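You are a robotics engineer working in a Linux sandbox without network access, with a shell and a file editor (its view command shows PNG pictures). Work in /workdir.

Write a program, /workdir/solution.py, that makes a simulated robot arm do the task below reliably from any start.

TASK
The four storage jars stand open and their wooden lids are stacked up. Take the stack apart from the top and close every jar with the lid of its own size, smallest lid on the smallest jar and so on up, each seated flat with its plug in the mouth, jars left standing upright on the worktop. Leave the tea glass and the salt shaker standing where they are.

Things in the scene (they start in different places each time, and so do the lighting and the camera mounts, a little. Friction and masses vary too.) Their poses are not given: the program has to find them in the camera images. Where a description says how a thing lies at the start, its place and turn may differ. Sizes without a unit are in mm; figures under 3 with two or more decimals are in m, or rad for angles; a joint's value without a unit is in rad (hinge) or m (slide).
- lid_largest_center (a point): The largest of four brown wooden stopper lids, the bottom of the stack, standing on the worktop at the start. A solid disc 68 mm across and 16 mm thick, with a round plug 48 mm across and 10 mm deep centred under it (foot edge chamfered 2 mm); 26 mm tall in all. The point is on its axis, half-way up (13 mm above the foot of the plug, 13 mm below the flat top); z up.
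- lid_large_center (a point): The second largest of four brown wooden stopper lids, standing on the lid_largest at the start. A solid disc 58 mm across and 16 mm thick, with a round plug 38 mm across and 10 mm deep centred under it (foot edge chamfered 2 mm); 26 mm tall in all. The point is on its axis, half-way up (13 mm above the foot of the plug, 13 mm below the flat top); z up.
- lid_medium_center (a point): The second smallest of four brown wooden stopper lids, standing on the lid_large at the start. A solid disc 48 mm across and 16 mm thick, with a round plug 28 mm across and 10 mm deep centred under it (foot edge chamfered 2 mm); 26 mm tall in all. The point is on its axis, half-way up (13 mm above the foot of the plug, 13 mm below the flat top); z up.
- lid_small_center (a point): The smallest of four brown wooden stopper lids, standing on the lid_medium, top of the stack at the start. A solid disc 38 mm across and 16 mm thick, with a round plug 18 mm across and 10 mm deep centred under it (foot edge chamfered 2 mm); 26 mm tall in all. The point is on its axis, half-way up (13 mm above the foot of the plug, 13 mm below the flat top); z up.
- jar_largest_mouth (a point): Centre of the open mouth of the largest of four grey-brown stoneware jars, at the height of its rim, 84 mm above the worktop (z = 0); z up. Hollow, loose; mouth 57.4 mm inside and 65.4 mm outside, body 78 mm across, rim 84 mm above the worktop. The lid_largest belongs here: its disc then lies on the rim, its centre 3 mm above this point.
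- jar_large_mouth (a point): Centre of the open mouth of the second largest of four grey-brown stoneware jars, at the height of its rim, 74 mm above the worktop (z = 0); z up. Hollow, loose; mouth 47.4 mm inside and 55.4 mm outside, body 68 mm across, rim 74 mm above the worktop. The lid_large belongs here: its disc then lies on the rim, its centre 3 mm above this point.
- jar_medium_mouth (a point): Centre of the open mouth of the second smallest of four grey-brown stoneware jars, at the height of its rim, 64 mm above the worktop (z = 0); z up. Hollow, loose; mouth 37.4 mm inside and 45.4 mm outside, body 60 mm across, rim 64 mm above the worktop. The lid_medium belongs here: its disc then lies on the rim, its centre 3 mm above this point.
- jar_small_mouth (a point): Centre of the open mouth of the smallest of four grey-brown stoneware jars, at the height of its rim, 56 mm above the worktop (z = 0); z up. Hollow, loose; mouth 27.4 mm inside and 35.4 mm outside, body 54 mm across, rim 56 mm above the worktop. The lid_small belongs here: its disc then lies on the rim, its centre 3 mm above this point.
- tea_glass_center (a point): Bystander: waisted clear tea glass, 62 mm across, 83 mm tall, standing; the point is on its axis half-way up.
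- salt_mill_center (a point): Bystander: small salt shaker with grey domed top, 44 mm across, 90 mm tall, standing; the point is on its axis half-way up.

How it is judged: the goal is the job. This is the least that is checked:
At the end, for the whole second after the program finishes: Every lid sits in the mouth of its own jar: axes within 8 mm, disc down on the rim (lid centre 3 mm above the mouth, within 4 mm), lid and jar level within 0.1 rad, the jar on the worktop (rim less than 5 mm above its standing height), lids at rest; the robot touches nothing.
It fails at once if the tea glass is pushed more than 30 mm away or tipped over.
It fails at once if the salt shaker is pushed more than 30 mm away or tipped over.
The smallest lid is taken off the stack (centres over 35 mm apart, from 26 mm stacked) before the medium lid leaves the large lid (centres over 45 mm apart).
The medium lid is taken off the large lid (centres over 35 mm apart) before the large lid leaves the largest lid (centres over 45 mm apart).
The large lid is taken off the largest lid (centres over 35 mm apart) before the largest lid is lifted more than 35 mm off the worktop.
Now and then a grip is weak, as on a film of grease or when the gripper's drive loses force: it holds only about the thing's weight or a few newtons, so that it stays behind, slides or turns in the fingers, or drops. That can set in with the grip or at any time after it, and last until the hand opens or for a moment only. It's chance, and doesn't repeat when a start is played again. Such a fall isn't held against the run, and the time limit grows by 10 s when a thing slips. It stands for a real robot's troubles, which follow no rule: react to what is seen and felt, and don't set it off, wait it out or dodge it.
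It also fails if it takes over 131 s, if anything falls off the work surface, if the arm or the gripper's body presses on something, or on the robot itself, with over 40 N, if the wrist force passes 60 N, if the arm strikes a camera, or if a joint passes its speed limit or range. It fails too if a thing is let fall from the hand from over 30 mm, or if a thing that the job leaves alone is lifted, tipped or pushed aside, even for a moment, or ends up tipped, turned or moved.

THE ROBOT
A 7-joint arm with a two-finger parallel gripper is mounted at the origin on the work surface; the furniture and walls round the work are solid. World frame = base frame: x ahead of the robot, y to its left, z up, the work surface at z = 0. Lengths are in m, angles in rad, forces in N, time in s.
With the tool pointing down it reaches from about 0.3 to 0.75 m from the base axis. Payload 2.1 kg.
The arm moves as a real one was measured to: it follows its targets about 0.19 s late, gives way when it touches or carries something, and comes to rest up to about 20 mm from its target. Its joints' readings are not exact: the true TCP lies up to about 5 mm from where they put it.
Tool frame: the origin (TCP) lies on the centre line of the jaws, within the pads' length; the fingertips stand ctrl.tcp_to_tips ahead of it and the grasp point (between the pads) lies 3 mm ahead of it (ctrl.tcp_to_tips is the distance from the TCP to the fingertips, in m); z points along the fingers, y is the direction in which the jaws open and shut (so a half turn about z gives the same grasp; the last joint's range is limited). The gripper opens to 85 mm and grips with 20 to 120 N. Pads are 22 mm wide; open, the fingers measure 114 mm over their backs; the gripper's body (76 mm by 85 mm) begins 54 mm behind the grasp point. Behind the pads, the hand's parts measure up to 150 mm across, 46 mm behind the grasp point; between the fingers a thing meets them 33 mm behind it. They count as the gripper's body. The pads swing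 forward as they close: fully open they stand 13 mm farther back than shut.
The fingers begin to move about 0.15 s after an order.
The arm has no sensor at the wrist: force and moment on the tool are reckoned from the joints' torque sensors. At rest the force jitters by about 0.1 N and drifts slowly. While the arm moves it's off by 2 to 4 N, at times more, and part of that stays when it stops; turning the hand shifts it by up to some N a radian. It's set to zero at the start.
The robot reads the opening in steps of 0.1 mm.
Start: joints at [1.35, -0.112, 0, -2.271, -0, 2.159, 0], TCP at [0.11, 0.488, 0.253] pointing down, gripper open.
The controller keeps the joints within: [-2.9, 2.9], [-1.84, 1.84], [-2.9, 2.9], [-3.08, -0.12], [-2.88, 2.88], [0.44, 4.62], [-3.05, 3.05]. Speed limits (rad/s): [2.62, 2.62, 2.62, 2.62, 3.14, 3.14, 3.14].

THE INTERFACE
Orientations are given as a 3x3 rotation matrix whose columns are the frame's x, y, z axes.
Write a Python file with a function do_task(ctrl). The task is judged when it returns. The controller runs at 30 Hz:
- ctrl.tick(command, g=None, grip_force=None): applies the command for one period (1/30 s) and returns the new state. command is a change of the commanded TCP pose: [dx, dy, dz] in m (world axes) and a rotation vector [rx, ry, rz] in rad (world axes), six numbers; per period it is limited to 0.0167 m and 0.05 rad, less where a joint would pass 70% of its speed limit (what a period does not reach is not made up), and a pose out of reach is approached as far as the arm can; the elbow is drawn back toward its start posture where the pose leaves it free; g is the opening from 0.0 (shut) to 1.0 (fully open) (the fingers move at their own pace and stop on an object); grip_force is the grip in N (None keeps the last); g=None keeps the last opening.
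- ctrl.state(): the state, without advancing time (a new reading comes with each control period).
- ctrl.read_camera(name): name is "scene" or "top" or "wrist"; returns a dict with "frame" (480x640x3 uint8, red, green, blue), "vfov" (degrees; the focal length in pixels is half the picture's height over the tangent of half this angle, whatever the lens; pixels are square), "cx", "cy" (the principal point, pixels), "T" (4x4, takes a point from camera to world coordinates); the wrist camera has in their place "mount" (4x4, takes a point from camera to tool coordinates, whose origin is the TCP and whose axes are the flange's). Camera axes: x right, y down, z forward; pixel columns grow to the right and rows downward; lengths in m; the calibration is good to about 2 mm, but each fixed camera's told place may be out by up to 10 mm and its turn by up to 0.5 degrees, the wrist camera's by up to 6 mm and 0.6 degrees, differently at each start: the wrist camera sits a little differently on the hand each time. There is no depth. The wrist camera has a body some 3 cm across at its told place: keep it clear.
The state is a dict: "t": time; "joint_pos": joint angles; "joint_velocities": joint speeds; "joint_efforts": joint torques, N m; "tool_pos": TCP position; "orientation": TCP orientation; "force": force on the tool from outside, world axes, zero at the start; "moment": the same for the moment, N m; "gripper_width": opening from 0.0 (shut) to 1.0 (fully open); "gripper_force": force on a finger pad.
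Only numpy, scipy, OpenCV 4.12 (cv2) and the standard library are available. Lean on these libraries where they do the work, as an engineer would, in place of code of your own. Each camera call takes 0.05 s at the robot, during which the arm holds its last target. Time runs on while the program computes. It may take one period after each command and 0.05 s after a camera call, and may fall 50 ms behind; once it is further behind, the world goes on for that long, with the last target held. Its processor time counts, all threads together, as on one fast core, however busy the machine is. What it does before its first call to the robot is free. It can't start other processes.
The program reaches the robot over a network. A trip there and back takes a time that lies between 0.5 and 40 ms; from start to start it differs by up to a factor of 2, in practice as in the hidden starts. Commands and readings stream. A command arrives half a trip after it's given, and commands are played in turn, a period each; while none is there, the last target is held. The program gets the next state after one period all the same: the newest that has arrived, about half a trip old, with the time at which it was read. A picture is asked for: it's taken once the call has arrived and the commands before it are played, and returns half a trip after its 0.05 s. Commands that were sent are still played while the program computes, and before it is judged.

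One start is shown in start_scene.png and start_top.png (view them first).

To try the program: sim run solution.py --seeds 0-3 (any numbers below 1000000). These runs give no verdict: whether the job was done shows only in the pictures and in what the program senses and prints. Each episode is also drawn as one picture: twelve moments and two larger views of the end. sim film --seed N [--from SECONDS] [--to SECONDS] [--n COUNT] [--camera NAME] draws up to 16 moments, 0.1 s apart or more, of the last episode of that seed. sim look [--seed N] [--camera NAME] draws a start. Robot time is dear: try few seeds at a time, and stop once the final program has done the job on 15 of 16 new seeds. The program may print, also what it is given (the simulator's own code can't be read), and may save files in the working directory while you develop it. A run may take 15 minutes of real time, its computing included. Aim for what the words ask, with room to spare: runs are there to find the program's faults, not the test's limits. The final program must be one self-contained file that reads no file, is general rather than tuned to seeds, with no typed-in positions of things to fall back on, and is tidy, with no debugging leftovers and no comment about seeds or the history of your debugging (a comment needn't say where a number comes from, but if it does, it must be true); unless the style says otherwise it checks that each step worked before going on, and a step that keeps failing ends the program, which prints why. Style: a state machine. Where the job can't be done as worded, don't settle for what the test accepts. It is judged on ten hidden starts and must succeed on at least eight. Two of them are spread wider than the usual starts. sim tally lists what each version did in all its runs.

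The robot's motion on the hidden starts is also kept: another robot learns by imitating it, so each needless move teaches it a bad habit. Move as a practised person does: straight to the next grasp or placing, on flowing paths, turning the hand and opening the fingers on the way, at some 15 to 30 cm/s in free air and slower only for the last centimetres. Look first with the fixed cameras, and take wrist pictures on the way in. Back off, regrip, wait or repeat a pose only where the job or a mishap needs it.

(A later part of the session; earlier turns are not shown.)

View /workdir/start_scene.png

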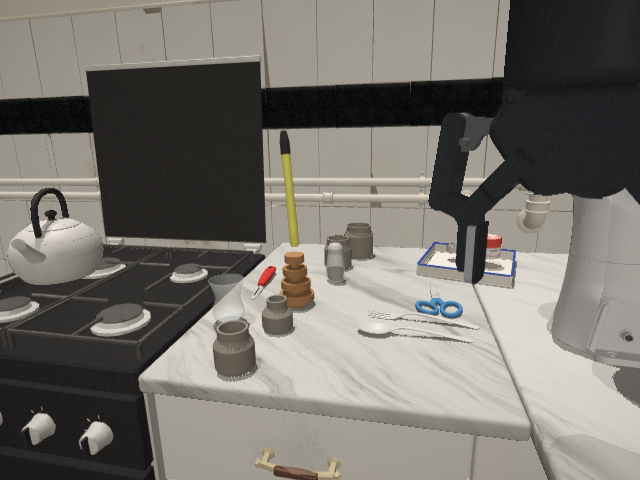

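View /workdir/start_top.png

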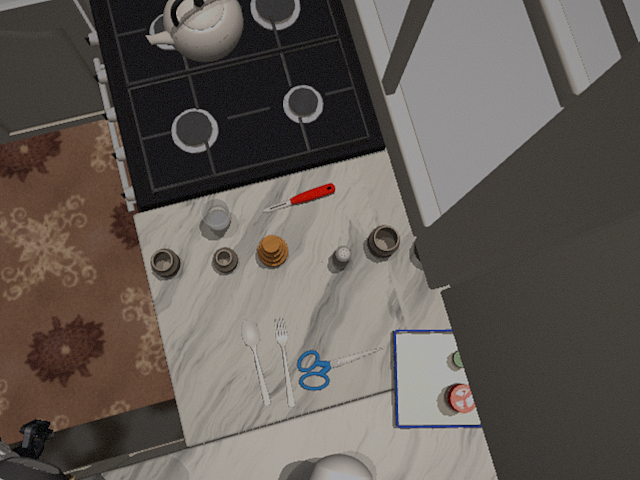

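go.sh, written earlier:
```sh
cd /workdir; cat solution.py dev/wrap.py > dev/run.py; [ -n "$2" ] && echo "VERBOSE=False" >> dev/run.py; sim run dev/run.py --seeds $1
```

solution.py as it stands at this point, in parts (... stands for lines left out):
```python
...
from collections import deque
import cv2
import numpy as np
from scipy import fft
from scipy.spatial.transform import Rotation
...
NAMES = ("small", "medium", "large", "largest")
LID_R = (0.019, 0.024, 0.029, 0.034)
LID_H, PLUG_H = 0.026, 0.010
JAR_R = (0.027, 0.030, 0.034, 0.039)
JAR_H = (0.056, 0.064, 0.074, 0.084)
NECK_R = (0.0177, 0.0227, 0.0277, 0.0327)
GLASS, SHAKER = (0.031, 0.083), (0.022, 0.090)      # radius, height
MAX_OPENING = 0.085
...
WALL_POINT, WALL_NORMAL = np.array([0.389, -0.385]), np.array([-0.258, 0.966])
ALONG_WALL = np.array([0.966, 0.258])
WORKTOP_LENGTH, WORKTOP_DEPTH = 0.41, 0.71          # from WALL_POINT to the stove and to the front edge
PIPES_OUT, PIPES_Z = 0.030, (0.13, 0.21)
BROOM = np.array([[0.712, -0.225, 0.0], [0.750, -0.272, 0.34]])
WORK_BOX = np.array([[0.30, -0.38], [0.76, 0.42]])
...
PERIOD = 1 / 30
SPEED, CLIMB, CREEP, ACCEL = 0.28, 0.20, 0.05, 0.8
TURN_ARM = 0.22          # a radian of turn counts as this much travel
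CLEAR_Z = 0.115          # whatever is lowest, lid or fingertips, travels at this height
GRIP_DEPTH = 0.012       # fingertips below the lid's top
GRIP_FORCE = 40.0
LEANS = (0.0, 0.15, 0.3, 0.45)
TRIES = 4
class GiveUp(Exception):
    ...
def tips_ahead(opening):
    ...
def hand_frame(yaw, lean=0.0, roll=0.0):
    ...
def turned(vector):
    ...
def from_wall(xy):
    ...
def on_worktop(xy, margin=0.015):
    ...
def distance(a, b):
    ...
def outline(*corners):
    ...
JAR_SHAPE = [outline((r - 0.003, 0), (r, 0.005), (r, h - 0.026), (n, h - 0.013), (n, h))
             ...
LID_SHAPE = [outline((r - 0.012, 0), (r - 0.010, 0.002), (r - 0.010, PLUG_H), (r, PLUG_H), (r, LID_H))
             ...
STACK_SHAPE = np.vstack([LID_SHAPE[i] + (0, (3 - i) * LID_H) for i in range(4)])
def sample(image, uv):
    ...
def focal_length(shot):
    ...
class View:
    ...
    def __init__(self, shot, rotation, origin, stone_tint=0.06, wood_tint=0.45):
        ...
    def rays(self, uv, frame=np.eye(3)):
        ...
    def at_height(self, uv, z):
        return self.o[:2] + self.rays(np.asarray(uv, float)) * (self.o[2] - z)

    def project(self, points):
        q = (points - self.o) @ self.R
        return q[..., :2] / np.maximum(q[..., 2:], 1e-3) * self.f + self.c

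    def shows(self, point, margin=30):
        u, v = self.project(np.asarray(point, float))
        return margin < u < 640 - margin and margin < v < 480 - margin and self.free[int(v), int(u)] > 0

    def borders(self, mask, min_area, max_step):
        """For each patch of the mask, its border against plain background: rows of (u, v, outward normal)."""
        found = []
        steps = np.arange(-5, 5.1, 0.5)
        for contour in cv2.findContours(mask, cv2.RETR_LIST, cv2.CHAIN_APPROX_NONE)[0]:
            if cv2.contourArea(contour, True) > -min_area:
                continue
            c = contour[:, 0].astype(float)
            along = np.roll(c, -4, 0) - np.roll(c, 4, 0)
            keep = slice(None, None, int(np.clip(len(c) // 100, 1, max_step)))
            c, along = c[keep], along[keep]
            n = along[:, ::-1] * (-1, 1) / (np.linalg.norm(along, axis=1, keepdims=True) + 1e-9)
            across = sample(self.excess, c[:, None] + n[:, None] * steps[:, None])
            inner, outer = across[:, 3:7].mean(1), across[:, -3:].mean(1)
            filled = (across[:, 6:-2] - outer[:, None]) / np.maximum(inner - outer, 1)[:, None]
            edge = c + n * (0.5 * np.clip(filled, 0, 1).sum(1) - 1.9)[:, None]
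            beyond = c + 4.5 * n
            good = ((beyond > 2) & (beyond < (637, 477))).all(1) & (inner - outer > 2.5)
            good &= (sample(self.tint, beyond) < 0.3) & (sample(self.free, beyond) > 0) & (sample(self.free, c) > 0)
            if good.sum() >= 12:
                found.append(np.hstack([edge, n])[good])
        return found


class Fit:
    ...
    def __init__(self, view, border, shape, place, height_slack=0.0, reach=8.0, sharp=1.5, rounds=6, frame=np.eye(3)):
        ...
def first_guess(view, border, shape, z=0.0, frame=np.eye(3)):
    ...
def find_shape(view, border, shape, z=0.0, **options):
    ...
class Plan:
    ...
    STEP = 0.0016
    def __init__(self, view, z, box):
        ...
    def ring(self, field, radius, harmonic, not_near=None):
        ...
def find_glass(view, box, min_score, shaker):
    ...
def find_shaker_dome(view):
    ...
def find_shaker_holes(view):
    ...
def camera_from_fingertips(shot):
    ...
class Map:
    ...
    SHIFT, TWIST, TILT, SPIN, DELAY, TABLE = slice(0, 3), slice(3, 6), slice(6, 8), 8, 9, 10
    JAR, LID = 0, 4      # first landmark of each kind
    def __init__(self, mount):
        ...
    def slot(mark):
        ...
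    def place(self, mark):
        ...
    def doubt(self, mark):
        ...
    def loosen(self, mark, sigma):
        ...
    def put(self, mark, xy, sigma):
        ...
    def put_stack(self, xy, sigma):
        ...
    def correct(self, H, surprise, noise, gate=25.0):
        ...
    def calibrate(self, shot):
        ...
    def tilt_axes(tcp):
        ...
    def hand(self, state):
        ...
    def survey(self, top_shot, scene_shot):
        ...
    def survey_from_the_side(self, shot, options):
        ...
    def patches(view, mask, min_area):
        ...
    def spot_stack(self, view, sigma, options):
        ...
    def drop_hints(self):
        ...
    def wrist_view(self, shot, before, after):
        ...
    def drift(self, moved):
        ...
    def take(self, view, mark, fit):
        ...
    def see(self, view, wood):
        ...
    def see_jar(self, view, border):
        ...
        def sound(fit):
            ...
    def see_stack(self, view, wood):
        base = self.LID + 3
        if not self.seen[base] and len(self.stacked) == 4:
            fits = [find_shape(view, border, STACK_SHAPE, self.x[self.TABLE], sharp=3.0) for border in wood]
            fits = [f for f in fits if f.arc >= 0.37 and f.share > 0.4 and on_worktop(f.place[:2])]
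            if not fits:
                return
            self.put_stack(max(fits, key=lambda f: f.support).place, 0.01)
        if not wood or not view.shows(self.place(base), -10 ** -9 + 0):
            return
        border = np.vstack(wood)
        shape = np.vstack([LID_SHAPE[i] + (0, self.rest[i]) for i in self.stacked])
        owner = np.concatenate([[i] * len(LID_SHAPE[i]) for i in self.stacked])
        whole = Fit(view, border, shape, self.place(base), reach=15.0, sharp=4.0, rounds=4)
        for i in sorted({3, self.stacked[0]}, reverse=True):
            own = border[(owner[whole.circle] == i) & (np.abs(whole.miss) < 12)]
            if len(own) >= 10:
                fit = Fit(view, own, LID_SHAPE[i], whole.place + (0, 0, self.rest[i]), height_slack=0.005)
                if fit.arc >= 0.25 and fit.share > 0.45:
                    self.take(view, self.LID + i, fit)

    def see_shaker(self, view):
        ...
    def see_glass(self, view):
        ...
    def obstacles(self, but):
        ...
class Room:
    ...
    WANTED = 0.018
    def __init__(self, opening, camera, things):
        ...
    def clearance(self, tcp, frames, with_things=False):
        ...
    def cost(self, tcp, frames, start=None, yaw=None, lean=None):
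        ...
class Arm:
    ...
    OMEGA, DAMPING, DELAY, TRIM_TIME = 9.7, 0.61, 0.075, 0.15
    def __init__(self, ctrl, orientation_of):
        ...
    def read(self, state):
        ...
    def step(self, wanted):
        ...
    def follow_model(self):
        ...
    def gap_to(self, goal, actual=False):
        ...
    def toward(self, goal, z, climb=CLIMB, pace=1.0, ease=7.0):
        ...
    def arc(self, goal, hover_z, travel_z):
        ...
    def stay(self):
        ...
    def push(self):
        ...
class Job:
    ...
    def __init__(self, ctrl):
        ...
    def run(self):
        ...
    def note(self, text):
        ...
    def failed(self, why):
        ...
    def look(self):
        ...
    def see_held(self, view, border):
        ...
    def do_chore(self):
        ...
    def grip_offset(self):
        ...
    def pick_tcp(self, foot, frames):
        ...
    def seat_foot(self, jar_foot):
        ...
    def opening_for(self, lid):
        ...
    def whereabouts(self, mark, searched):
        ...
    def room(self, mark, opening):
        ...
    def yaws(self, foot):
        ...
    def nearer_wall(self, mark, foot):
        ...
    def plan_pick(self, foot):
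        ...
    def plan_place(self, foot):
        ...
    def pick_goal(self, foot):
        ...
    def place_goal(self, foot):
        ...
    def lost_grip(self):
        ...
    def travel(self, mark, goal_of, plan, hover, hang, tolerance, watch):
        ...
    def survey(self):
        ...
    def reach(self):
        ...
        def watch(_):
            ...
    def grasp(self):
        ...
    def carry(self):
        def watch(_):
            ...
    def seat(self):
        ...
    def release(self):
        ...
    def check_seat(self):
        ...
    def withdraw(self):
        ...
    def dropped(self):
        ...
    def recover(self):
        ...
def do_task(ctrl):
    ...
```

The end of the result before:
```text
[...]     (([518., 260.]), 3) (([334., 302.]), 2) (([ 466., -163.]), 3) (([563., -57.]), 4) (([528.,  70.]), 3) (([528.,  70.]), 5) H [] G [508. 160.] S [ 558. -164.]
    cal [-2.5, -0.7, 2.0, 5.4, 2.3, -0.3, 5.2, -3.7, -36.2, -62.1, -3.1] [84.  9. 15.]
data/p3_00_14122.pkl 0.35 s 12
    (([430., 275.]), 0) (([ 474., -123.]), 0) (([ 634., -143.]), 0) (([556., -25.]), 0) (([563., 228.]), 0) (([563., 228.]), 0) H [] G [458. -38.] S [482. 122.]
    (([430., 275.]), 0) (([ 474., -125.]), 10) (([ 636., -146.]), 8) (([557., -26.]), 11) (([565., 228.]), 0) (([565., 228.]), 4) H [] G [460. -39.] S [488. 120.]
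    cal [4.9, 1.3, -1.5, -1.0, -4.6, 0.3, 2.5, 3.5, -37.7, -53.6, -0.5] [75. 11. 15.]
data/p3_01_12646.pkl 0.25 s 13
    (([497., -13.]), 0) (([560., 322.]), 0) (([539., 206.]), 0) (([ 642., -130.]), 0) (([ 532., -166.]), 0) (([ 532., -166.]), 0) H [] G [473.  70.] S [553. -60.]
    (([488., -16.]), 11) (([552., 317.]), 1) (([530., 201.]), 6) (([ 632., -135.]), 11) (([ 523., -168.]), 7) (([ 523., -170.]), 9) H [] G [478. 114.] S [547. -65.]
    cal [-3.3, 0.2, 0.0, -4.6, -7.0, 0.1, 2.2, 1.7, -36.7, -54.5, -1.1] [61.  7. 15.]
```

```bash
cd /workdir; python3 - <<'E'
s=open('solution.py').read()
s=s.replace("""        if not wood or not view.shows(self.place(base), -10 ** -9 + 0):
""","""        if not wood or not view.covers(self.place(base)):
""")
a=s.index("    def shows("); b=s.index("    def borders(")
s=s[:a]+"""    def covers(self, point, margin=40):
        u, v = self.project(point)
        return -margin < u < 640 + margin and -margin < v < 480

"""+s[b:]
open('solution.py','w').write(s)
E
bash dev/go.sh 1
```

```text
seed 1: ran (25.81 s, 0.09 s of it while the program computed)
  peaks (forces smoothed over 0.04 s; joint_speed as a share of its limit): {'wrist_N': 2.9, 'joint_speed': 0.18}
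  printed:
       0.3 reach stance [0. 0.]
       3.5 grasp stance [0. 0.]
       4.5 carry stance [0. 0.]
    Stopping: the hand can't get over the small jar
    cal [-0.7, -3.7, 2.0, 4.1, -1.0, -0.6, 2.4, -0.5, -30.6, -54.5, -1.2] wall [202, 270, 634, 120, 518]
    key 29076
seed 1 drawn, picture: /workdir/pics/film_19_1.png
1 run
```

```bash
cd /workdir; cat > dev/show.py <<'E'
import sys,pickle,numpy as np,cv2
np.set_printoptions(precision=1,suppress=True,linewidth=200)
log,pics,ev=pickle.load(open('data/r_%s.pkl'%sys.argv[1],'rb')); t0,t1=float(sys.argv[2]),float(sys.argv[3]); step=int(sys.argv[4]) if len(sys.argv)>4 else 3
for l in [l for l in log if t0<=l['s']['t']<=t1][::step]:
    s=l['s']; print('%.2f'%s['t'],l['where'],'ref',l['ref']*1000,'err',(l['pose'][:5]-l['ref'])*1000,'F',s['force'],'w %.1f g %.0f cpu %.0f'%(s['gripper_width']*85,s['gripper_force'],l['cpu']*1000))
ims=[]
for k,c in enumerate(pics):
    if t0<=c['s1']['t']<=t1:
        print('pic',k,'%.2f'%c['s1']['t'],c['where'],None if c['held'] is None else c['held']*1000,*['| %d%s %s a%.2f s%.2f'%(e[1],'' if e[2] else 'X',e[3]*1000,e[5],e[6]) for e in ev if e[0]==k])
        im=c['frame'][...,::-1].copy(); cv2.putText(im,'%d %.1f %s'%(k,c['s1']['t'],c['where']),(5,25),0,.9,(0,255,0),2); ims.append(cv2.resize(im,(480,360)))
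while len(ims)%4: ims.append(np.zeros((360,480,3),'u1'))
if ims: cv2.imwrite('o.png',np.vstack([np.hstack(ims[i:i+4]) for i in range(0,min(len(ims),20),4)]))
E
python3 dev/show.py 29076 0 8
```

View /workdir/o.png

```text
0.33 reach ref [ 110.2  487.   250.2 1382.5   -6.2] err [-0.7  0.5  0.   2.5 -0. ] F [ 0.   0.2 -0.1] w 84.9 g 0 cpu 443
0.42 reach ref [ 116.9  482.3  250.2 1359.7   -6.1] err [-7.4  5.2  0.  25.3 -0.1] F [-0.1  0.2 -0.1] w 84.9 g 0 cpu 3
0.53 reach ref [ 130.3  472.9  250.2 1314.1   -5.9] err [-20.8  14.6   0.   70.8  -0.3] F [-0.6  0.   0.2] w 81.6 g 0 cpu 0
0.62 reach ref [ 149.3  459.5  250.2 1249.6   -5.6] err [-38.2  27.6  -0.1 130.5  -0.8] F [-0.   0.7  1.1] w 68.2 g 0 cpu 1
0.72 reach ref [ 168.8  445.8  250.2 1183.2   -5.3] err [-50.7  38.6  -1.1 172.3  -3.4] F [-1.7  1.6 -0.2] w 55.4 g 0 cpu 2
0.82 reach ref [ 188.3  432.1  250.2 1116.7   -5. ] err [-55.8  45.2  -3.1 191.9  -8.6] F [-1.   2.3 -0.4] w 55.0 g 0 cpu 4
0.93 reach ref [ 207.9  418.3  250.2 1050.3   -4.7] err [-54.9  46.8  -4.5 196.6 -13.2] F [-1.1  1.9 -1.1] w 55.0 g 0 cpu 2
1.02 reach ref [227.4 404.6 250.2 983.9  -4.4] err [-51.6  45.   -4.1 195.8 -14.5] F [-0.7  1.1  0.4] w 55.0 g 0 cpu 3
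1.12 reach ref [246.9 390.9 250.2 917.4  -4.1] err [-49.3  41.7  -2.2 193.3 -12.5] F [ 0.7  1.  -0.1] w 55.0 g 0 cpu 3
1.23 reach ref [266.5 377.1 250.2 851.   -3.8] err [-49.7  38.6   0.2 190.7  -8.8] F [-2.1  0.4  0.5] w 55.0 g 0 cpu 4
1.32 reach ref [286.  363.4 250.2 784.5  -3.5] err [-52.   36.2   2.  188.6  -5.5] F [-1.3 -0.4  0.1] w 55.0 g 0 cpu 0
1.43 reach ref [305.6 349.7 248.5 718.1  -3.2] err [-54.9  34.7   4.6 187.2  -4. ] F [-2.5  1.2 -0. ] w 55.0 g 0 cpu 3
1.52 reach ref [325.1 335.9 244.  651.7  -2.9] err [-56.7  34.1   9.1 186.1  -2.9] F [-2.1  0.8 -0. ] w 55.0 g 0 cpu 0
1.62 reach ref [344.6 322.2 237.9 585.2  -2.6] err [-57.4  34.1  14.5 185.2  -0.1] F [-3.2 -0.5  0.6] w 55.0 g 0 cpu 4
1.80 reach ref [364.2 308.5 230.9 518.8  -2.3] err [-57.9  33.7  20.3 184.2   4.6] F [-3.4  0.  -0.4] w 55.0 g 0 cpu 116
1.90 reach ref [383.7 294.7 223.5 452.4  -2. ] err [-46.   23.8  19.9 150.6   8.3] F [-2.1 -1.5 -0.2] w 55.0 g 0 cpu 11
2.00 reach ref [403.3 281.  215.7 385.9  -1.7] err [-53.8  28.3  21.3 172.2   6.9] F [-4.3  0.4  1.2] w 55.0 g 0 cpu 2
2.10 reach ref [422.8 267.3 207.7 319.5  -1.4] err [-59.7  33.1  22.2 182.3   6.5] F [-5.1  0.8 -0.2] w 55.0 g 0 cpu 1
2.20 reach ref [442.3 253.5 199.5 253.1  -1.1] err [-61.1  35.7  22.8 187.    6.6] F [-4.5 -0.1 -0.2] w 55.0 g 0 cpu 2
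2.37 reach ref [461.8 239.8 191.1 186.6  -0.8] err [-59.1  35.8  23.5 191.    7.1] F [-5.1  0.3 -0.3] w 55.0 g 0 cpu 89
2.47 reach ref [480.8 226.4 182.4 121.7  -0.5] err [-43.   26.1  19.1 149.6   4.9] F [-5.3 -0.5 -0.2] w 55.0 g 0 cpu 10
2.57 reach ref [496.1 215.6 174.2  69.4  -0.3] err [-43.7  27.7  20.6 154.3   1.8] F [-5.2  0.3 -0.3] w 55.0 g 0 cpu 0
2.67 reach ref [507.3 207.7 167.4  31.1  -0.1] err [-40.4  27.7  21.  136.3   0.7] F [-6.5  0.9  0.2] w 55.0 g 0 cpu 2
2.84 reach ref [518.5 197.3 163.1  12.6  -0.1] err [-24.9  20.7  12.6  61.4  -0.1] F [-5.4  0.2  0.6] w 55.0 g 0 cpu 18
2.94 reach ref [525.  191.  160.3   4.9  -0. ] err [-21.   19.2   8.8  39.6  -2. ] F [-6.9  2.5  0.1] w 55.0 g 0 cpu 0
3.04 reach ref [527.6 188.5 158.7   2.   -0. ] err [-15.2  15.8   5.4  18.4  -2.6] F [-5.9  2.6 -0.1] w 55.0 g 0 cpu 0
3.14 reach ref [528.6 187.5 157.8   0.8  -0. ] err [-7.8  9.8  2.8 -2.7 -1.8] F [-5.6  3.1 -0.2] w 55.0 g 0 cpu 4
3.31 reach ref [529.  187.8 149.7   0.3  -0. ] err [  1.3  -0.5   7.7 -27.7   0.4] F [-7.   1.3  0.1] w 55.0 g 0 cpu 14
3.41 reach ref [529.1 187.9 142.1   0.1  -0. ] err [  3.   -2.5  14.6 -30.9   0.5] F [-7.   1.6  1. ] w 55.0 g 0 cpu 0
3.51 reach ref [529.2 188.  137.8   0.   -0. ] err [  3.2  -1.2  17.7 -25.4   1.1] F [-5.6  2.4 -0.2] w 55.0 g 0 cpu 1
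3.61 grasp ref [529.2 188.  130.8   0.   -0. ] err [  3.6   1.2  20.9 -17.3   1.9] F [-5.6  1.4  0.1] w 55.0 g 0 cpu 3
3.71 grasp ref [529.2 188.  123.8   0.   -0. ] err [  3.8   2.6  21.7 -10.5   1.3] F [-5.2  2.1 -0.2] w 55.0 g 0 cpu 0
3.81 grasp ref [529.2 188.  117.1   0.   -0. ] err [ 3.7  2.6 20.8 -5.8  0.4] F [-6.7  2.2  0. ] w 55.0 g 0 cpu 4
3.91 grasp ref [529.2 188.  113.9   0.   -0. ] err [ 3.1  1.7 15.8 -2.6 -0.5] F [-5.6  1.2  1.3] w 55.0 g 0 cpu 1
4.01 grasp ref [529.2 188.  112.6   0.   -0. ] err [ 2.2  0.7  8.9 -0.6 -1.3] F [-6.4  1.4  0. ] w 55.0 g 0 cpu 4
4.11 grasp ref [529.2 188.  112.1   0.   -0. ] err [ 1.2 -0.2  2.8  0.6 -2.3] F [-4.4  1.9 -1. ] w 55.0 g 0 cpu 0
4.21 grasp ref [529.2 188.  111.9   0.   -0. ] err [ 0.5 -0.3 -0.9  0.8 -3.1] F [-5.7  0.4 -0.7] w 55.0 g 0 cpu 0
4.31 grasp ref [529.2 188.  111.8   0.   -0. ] err [ 0.3  0.1 -2.   1.  -3.2] F [-6.   1.4 -0. ] w 46.8 g 0 cpu 1
4.41 grasp ref [529.2 188.  111.8   0.   -0. ] err [ 0.5  0.7 -2.   1.  -2.4] F [-6.2  1.2  0.4] w 36.0 g 40 cpu 0
4.51 carry ref [529.2 188.  113.1   0.   -0. ] err [ 1.   1.1 -2.9  0.7 -0.8] F [-6.1 -0.5 -0.1] w 36.0 g 40 cpu 5
4.61 carry ref [529.2 188.  125.1   0.   -0. ] err [  1.    1.2 -15.1   0.2  -1.3] F [-6.8 -0.2  1.9] w 36.0 g 40 cpu 0
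4.71 carry ref [528.6 181.6 137.2   0.   -0. ] err [  1.6   7.4 -27.3  -0.6  -1.8] F [-6.5  0.4 -1.3] w 36.8 g 16 cpu 0
4.81 carry ref [527.2 165.7 142.7   0.   -0. ] err [  3.4  23.7 -31.4  -0.7  -0.2] F [-5.4  1.6 -1. ] w 36.8 g 15 cpu 3
4.91 carry ref [524.9 140.5 145.1   0.   -0. ] err [  7.9  48.9 -27.7  -0.6   8.5] F [-6.9  1.4 -2.4] w 36.8 g 15 cpu 2
5.01 carry ref [522.4 112.6 146.2   0.   -0. ] err [ 12.4  71.2 -18.6  -2.7  13.7] F [-4.9  3.5 -0.8] w 36.8 g 15 cpu 2
5.17 carry ref [519.8  84.7 146.7   0.   -0. ] err [15.2 84.3 -8.8 -4.4 14.2] F [-6.2  2.1 -0.8] w 36.8 g 15 cpu 65
5.28 carry ref [517.3  56.8 146.9   0.   -0. ] err [14.3 67.   2.  -6.8 10.3] F [-4.6  0.7 -0.4] w 36.8 g 15 cpu 7
5.38 carry ref [514.8  28.9 147.    0.   -0. ] err [12.9 70.1  4.2 -8.5  7.7] F [-5.5  1.9  0.2] w 36.8 g 15 cpu 3
5.47 carry ref [512.2   1.1 147.    0.   -0. ] err [ 9.5 73.7  3.8 -6.1  0.9] F [-5.7  2.3 -1.2] w 36.8 g 15 cpu 4
5.58 carry ref [509.7 -26.8 147.    0.   -0. ] err [ 5.8 75.7  2.2 -3.3 -7.4] F [-6.6  1.2  0.5] w 36.8 g 15 cpu 3
5.75 carry ref [508.9 -54.8 147.2   0.   -0. ] err [ -1.6  55.7   0.6  -2.3 -16.3] F [-4.8 -0.4 -0.6] w 36.8 g 15 cpu 12
5.85 carry ref [509.1 -82.7 147.3   0.   -0. ] err [ -4.6  60.4   0.8  -4.7 -17.1] F [-6.6  0.2 -0.7] w 36.8 g 15 cpu 4
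5.95 carry ref [ 509.3 -106.6  147.3    0.    -0. ] err [ -6.2  66.8   1.3  -1.3 -16. ] F [-6.6  3.  -1.1] w 36.8 g 15 cpu 3
6.05 carry ref [ 509.4 -124.6  147.3    0.    -0. ] err [ -6.9  64.5   2.    4.  -10.6] F [-5.   2.1 -0. ] w 36.8 g 15 cpu 4
6.22 carry ref [ 509.3 -135.5  145.7    0.    -0. ] err [-9.9 34.6  5.3  6.6 -1.4] F [-5.6  0.4  0.2] w 36.8 g 15 cpu 11
6.32 carry ref [ 509.2 -139.7  143.7    0.    -0. ] err [-11.1  18.9   8.5   4.7   1.9] F [-6.6  1.8  0.3] w 36.8 g 15 cpu 0
6.42 carry ref [ 509.2 -141.4  142.1    0.    -0. ] err [-10.3   9.1  10.1   4.8   3.8] F [-6.3  1.7 -0.2] w 36.8 g 15 cpu 0
6.59 carry ref [ 509.2 -142.4  141.1    0.    -0. ] err [-5.4  0.9  6.8  4.5  2. ] F [-5.4  0.7  0.2] w 36.8 g 15 cpu 6
6.69 carry ref [ 509.2 -142.9  140.4    0.    -0. ] err [-2.7  0.1  3.7  4.7 -1.2] F [-6.5  1.4  0.8] w 36.8 g 15 cpu 3
6.79 carry ref [ 509.2 -143.1  140.     0.    -0. ] err [-0.5  0.4  1.   4.7 -3.5] F [-5.3  1.3 -0.2] w 36.8 g 15 cpu 0
6.89 carry ref [ 509.2 -143.2  139.7    0.    -0. ] err [ 1.   0.7 -0.9  4.1 -4.4] F [-5.9  1.6 -0.2] w 36.8 g 15 cpu 4
6.99 carry ref [ 509.2 -143.2  139.6    0.    -0. ] err [ 1.7  0.4 -1.6  3.  -4.3] F [-4.3  1.7  0.7] w 36.8 g 15 cpu 3
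7.09 carry ref [ 509.2 -143.3  139.5    0.    -0. ] err [ 1.8 -0.3 -1.6  1.7 -3.5] F [-5.5  0.7 -0. ] w 36.8 g 15 cpu 0
7.19 carry ref [ 509.2 -143.3  139.4    0.    -0. ] err [ 1.9 -1.  -1.5  0.3 -2.6] F [-6.3  0.7 -0.1] w 36.8 g 15 cpu 2
7.29 carry ref [ 509.2 -143.3  139.4    0.    -0. ] err [ 1.9 -1.2 -1.6 -0.6 -2. ] F [-6.7  0.6  0.3] w 36.8 g 15 cpu 3
7.39 carry ref [ 509.2 -143.3  139.3    0.    -0. ] err [ 2.  -1.  -1.8 -0.6 -1.5] F [-6.6  0.2  0.5] w 36.8 g 15 cpu 2
7.49 carry ref [ 509.2 -143.3  139.3    0.    -0. ] err [ 2.2 -0.5 -1.9 -0.1 -1.1] F [-7.5  1.3  0.4] w 36.8 g 15 cpu 4
7.59 carry ref [ 509.2 -143.3  139.3    0.    -0. ] err [ 2.3 -0.1 -2.   0.3 -0.7] F [-6.8  1.1  0.4] w 36.8 g 15 cpu 0
7.69 carry ref [ 509.2 -143.3  139.3    0.    -0. ] err [ 2.4  0.2 -2.1  0.4 -0.4] F [-6.1  1.   0.1] w 36.8 g 15 cpu 3
7.79 carry ref [ 509.2 -143.3  139.3    0.    -0. ] err [ 2.5  0.3 -2.2  0.2 -0.1] F [-5.6  0.8  0.8] w 36.8 g 15 cpu 3
7.89 carry ref [ 509.2 -143.3  139.3    0.    -0. ] err [ 2.5  0.4 -2.3 -0.   0.2] F [-5.5  0.5  0.6] w 36.8 g 15 cpu 4
7.99 carry ref [ 509.2 -143.3  139.3    0.    -0. ] err [ 2.6  0.4 -2.  -0.3  1. ] F [-4.8  0.   1.3] w 36.8 g 15 cpu 2
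pic 0 0.06 survey None
pic 1 0.13 survey None
pic 2 0.20 survey None
pic 3 1.77 reach None | 2 [ 11.7 -13.7   1.7] a0.42 s0.88
pic 4 2.33 reach None | 2 [-1.7  0.2 -1.1] a1.00 s0.90
pic 5 2.74 reach None | 7 [ 0.5  0.  -1.5] a0.67 s0.88 | 2 [ 1.1 -1.5 -1.2] a1.00 s0.88
pic 6 3.21 reach None | 7 [-1.3  0.9  0.2] a0.62 s0.93 | 4 [ 1.6 -0.1 -0.9] a0.54 s0.93 | 2 [-0.7 -0.2  0.1] a0.96 s0.83
pic 7 5.14 carry [-1.  0. 33.] | 7 [ 0.3  1.1 -0.7] a0.67 s0.90 | 2 [ 0.5  0.8 -0.4] a0.54 s0.81
pic 8 5.68 carry [-1.  0. 33.] | 7 [ 0.4  2.5 -0.2] a0.38 s0.95 | 1 [ 11.9 -14.5   0.2] a0.38 s0.92 | 0 [ 11.4 -15.3  -1.6] a0.46 s0.86
pic 9 6.15 carry [ 1.1 -0.2 32.3] | 0 [ 0.1 -0.2 -1.8] a0.75 s0.89 | 3 [0.  0.  0.4] a0.54 s0.81
pic 10 6.53 carry [ 1.3 -0.3 33.6] | 0 [ 0.2 -0.7 -0.3] a0.88 s0.90 | 3 [-0.2 -0.6  0.1] a0.79 s0.88
```

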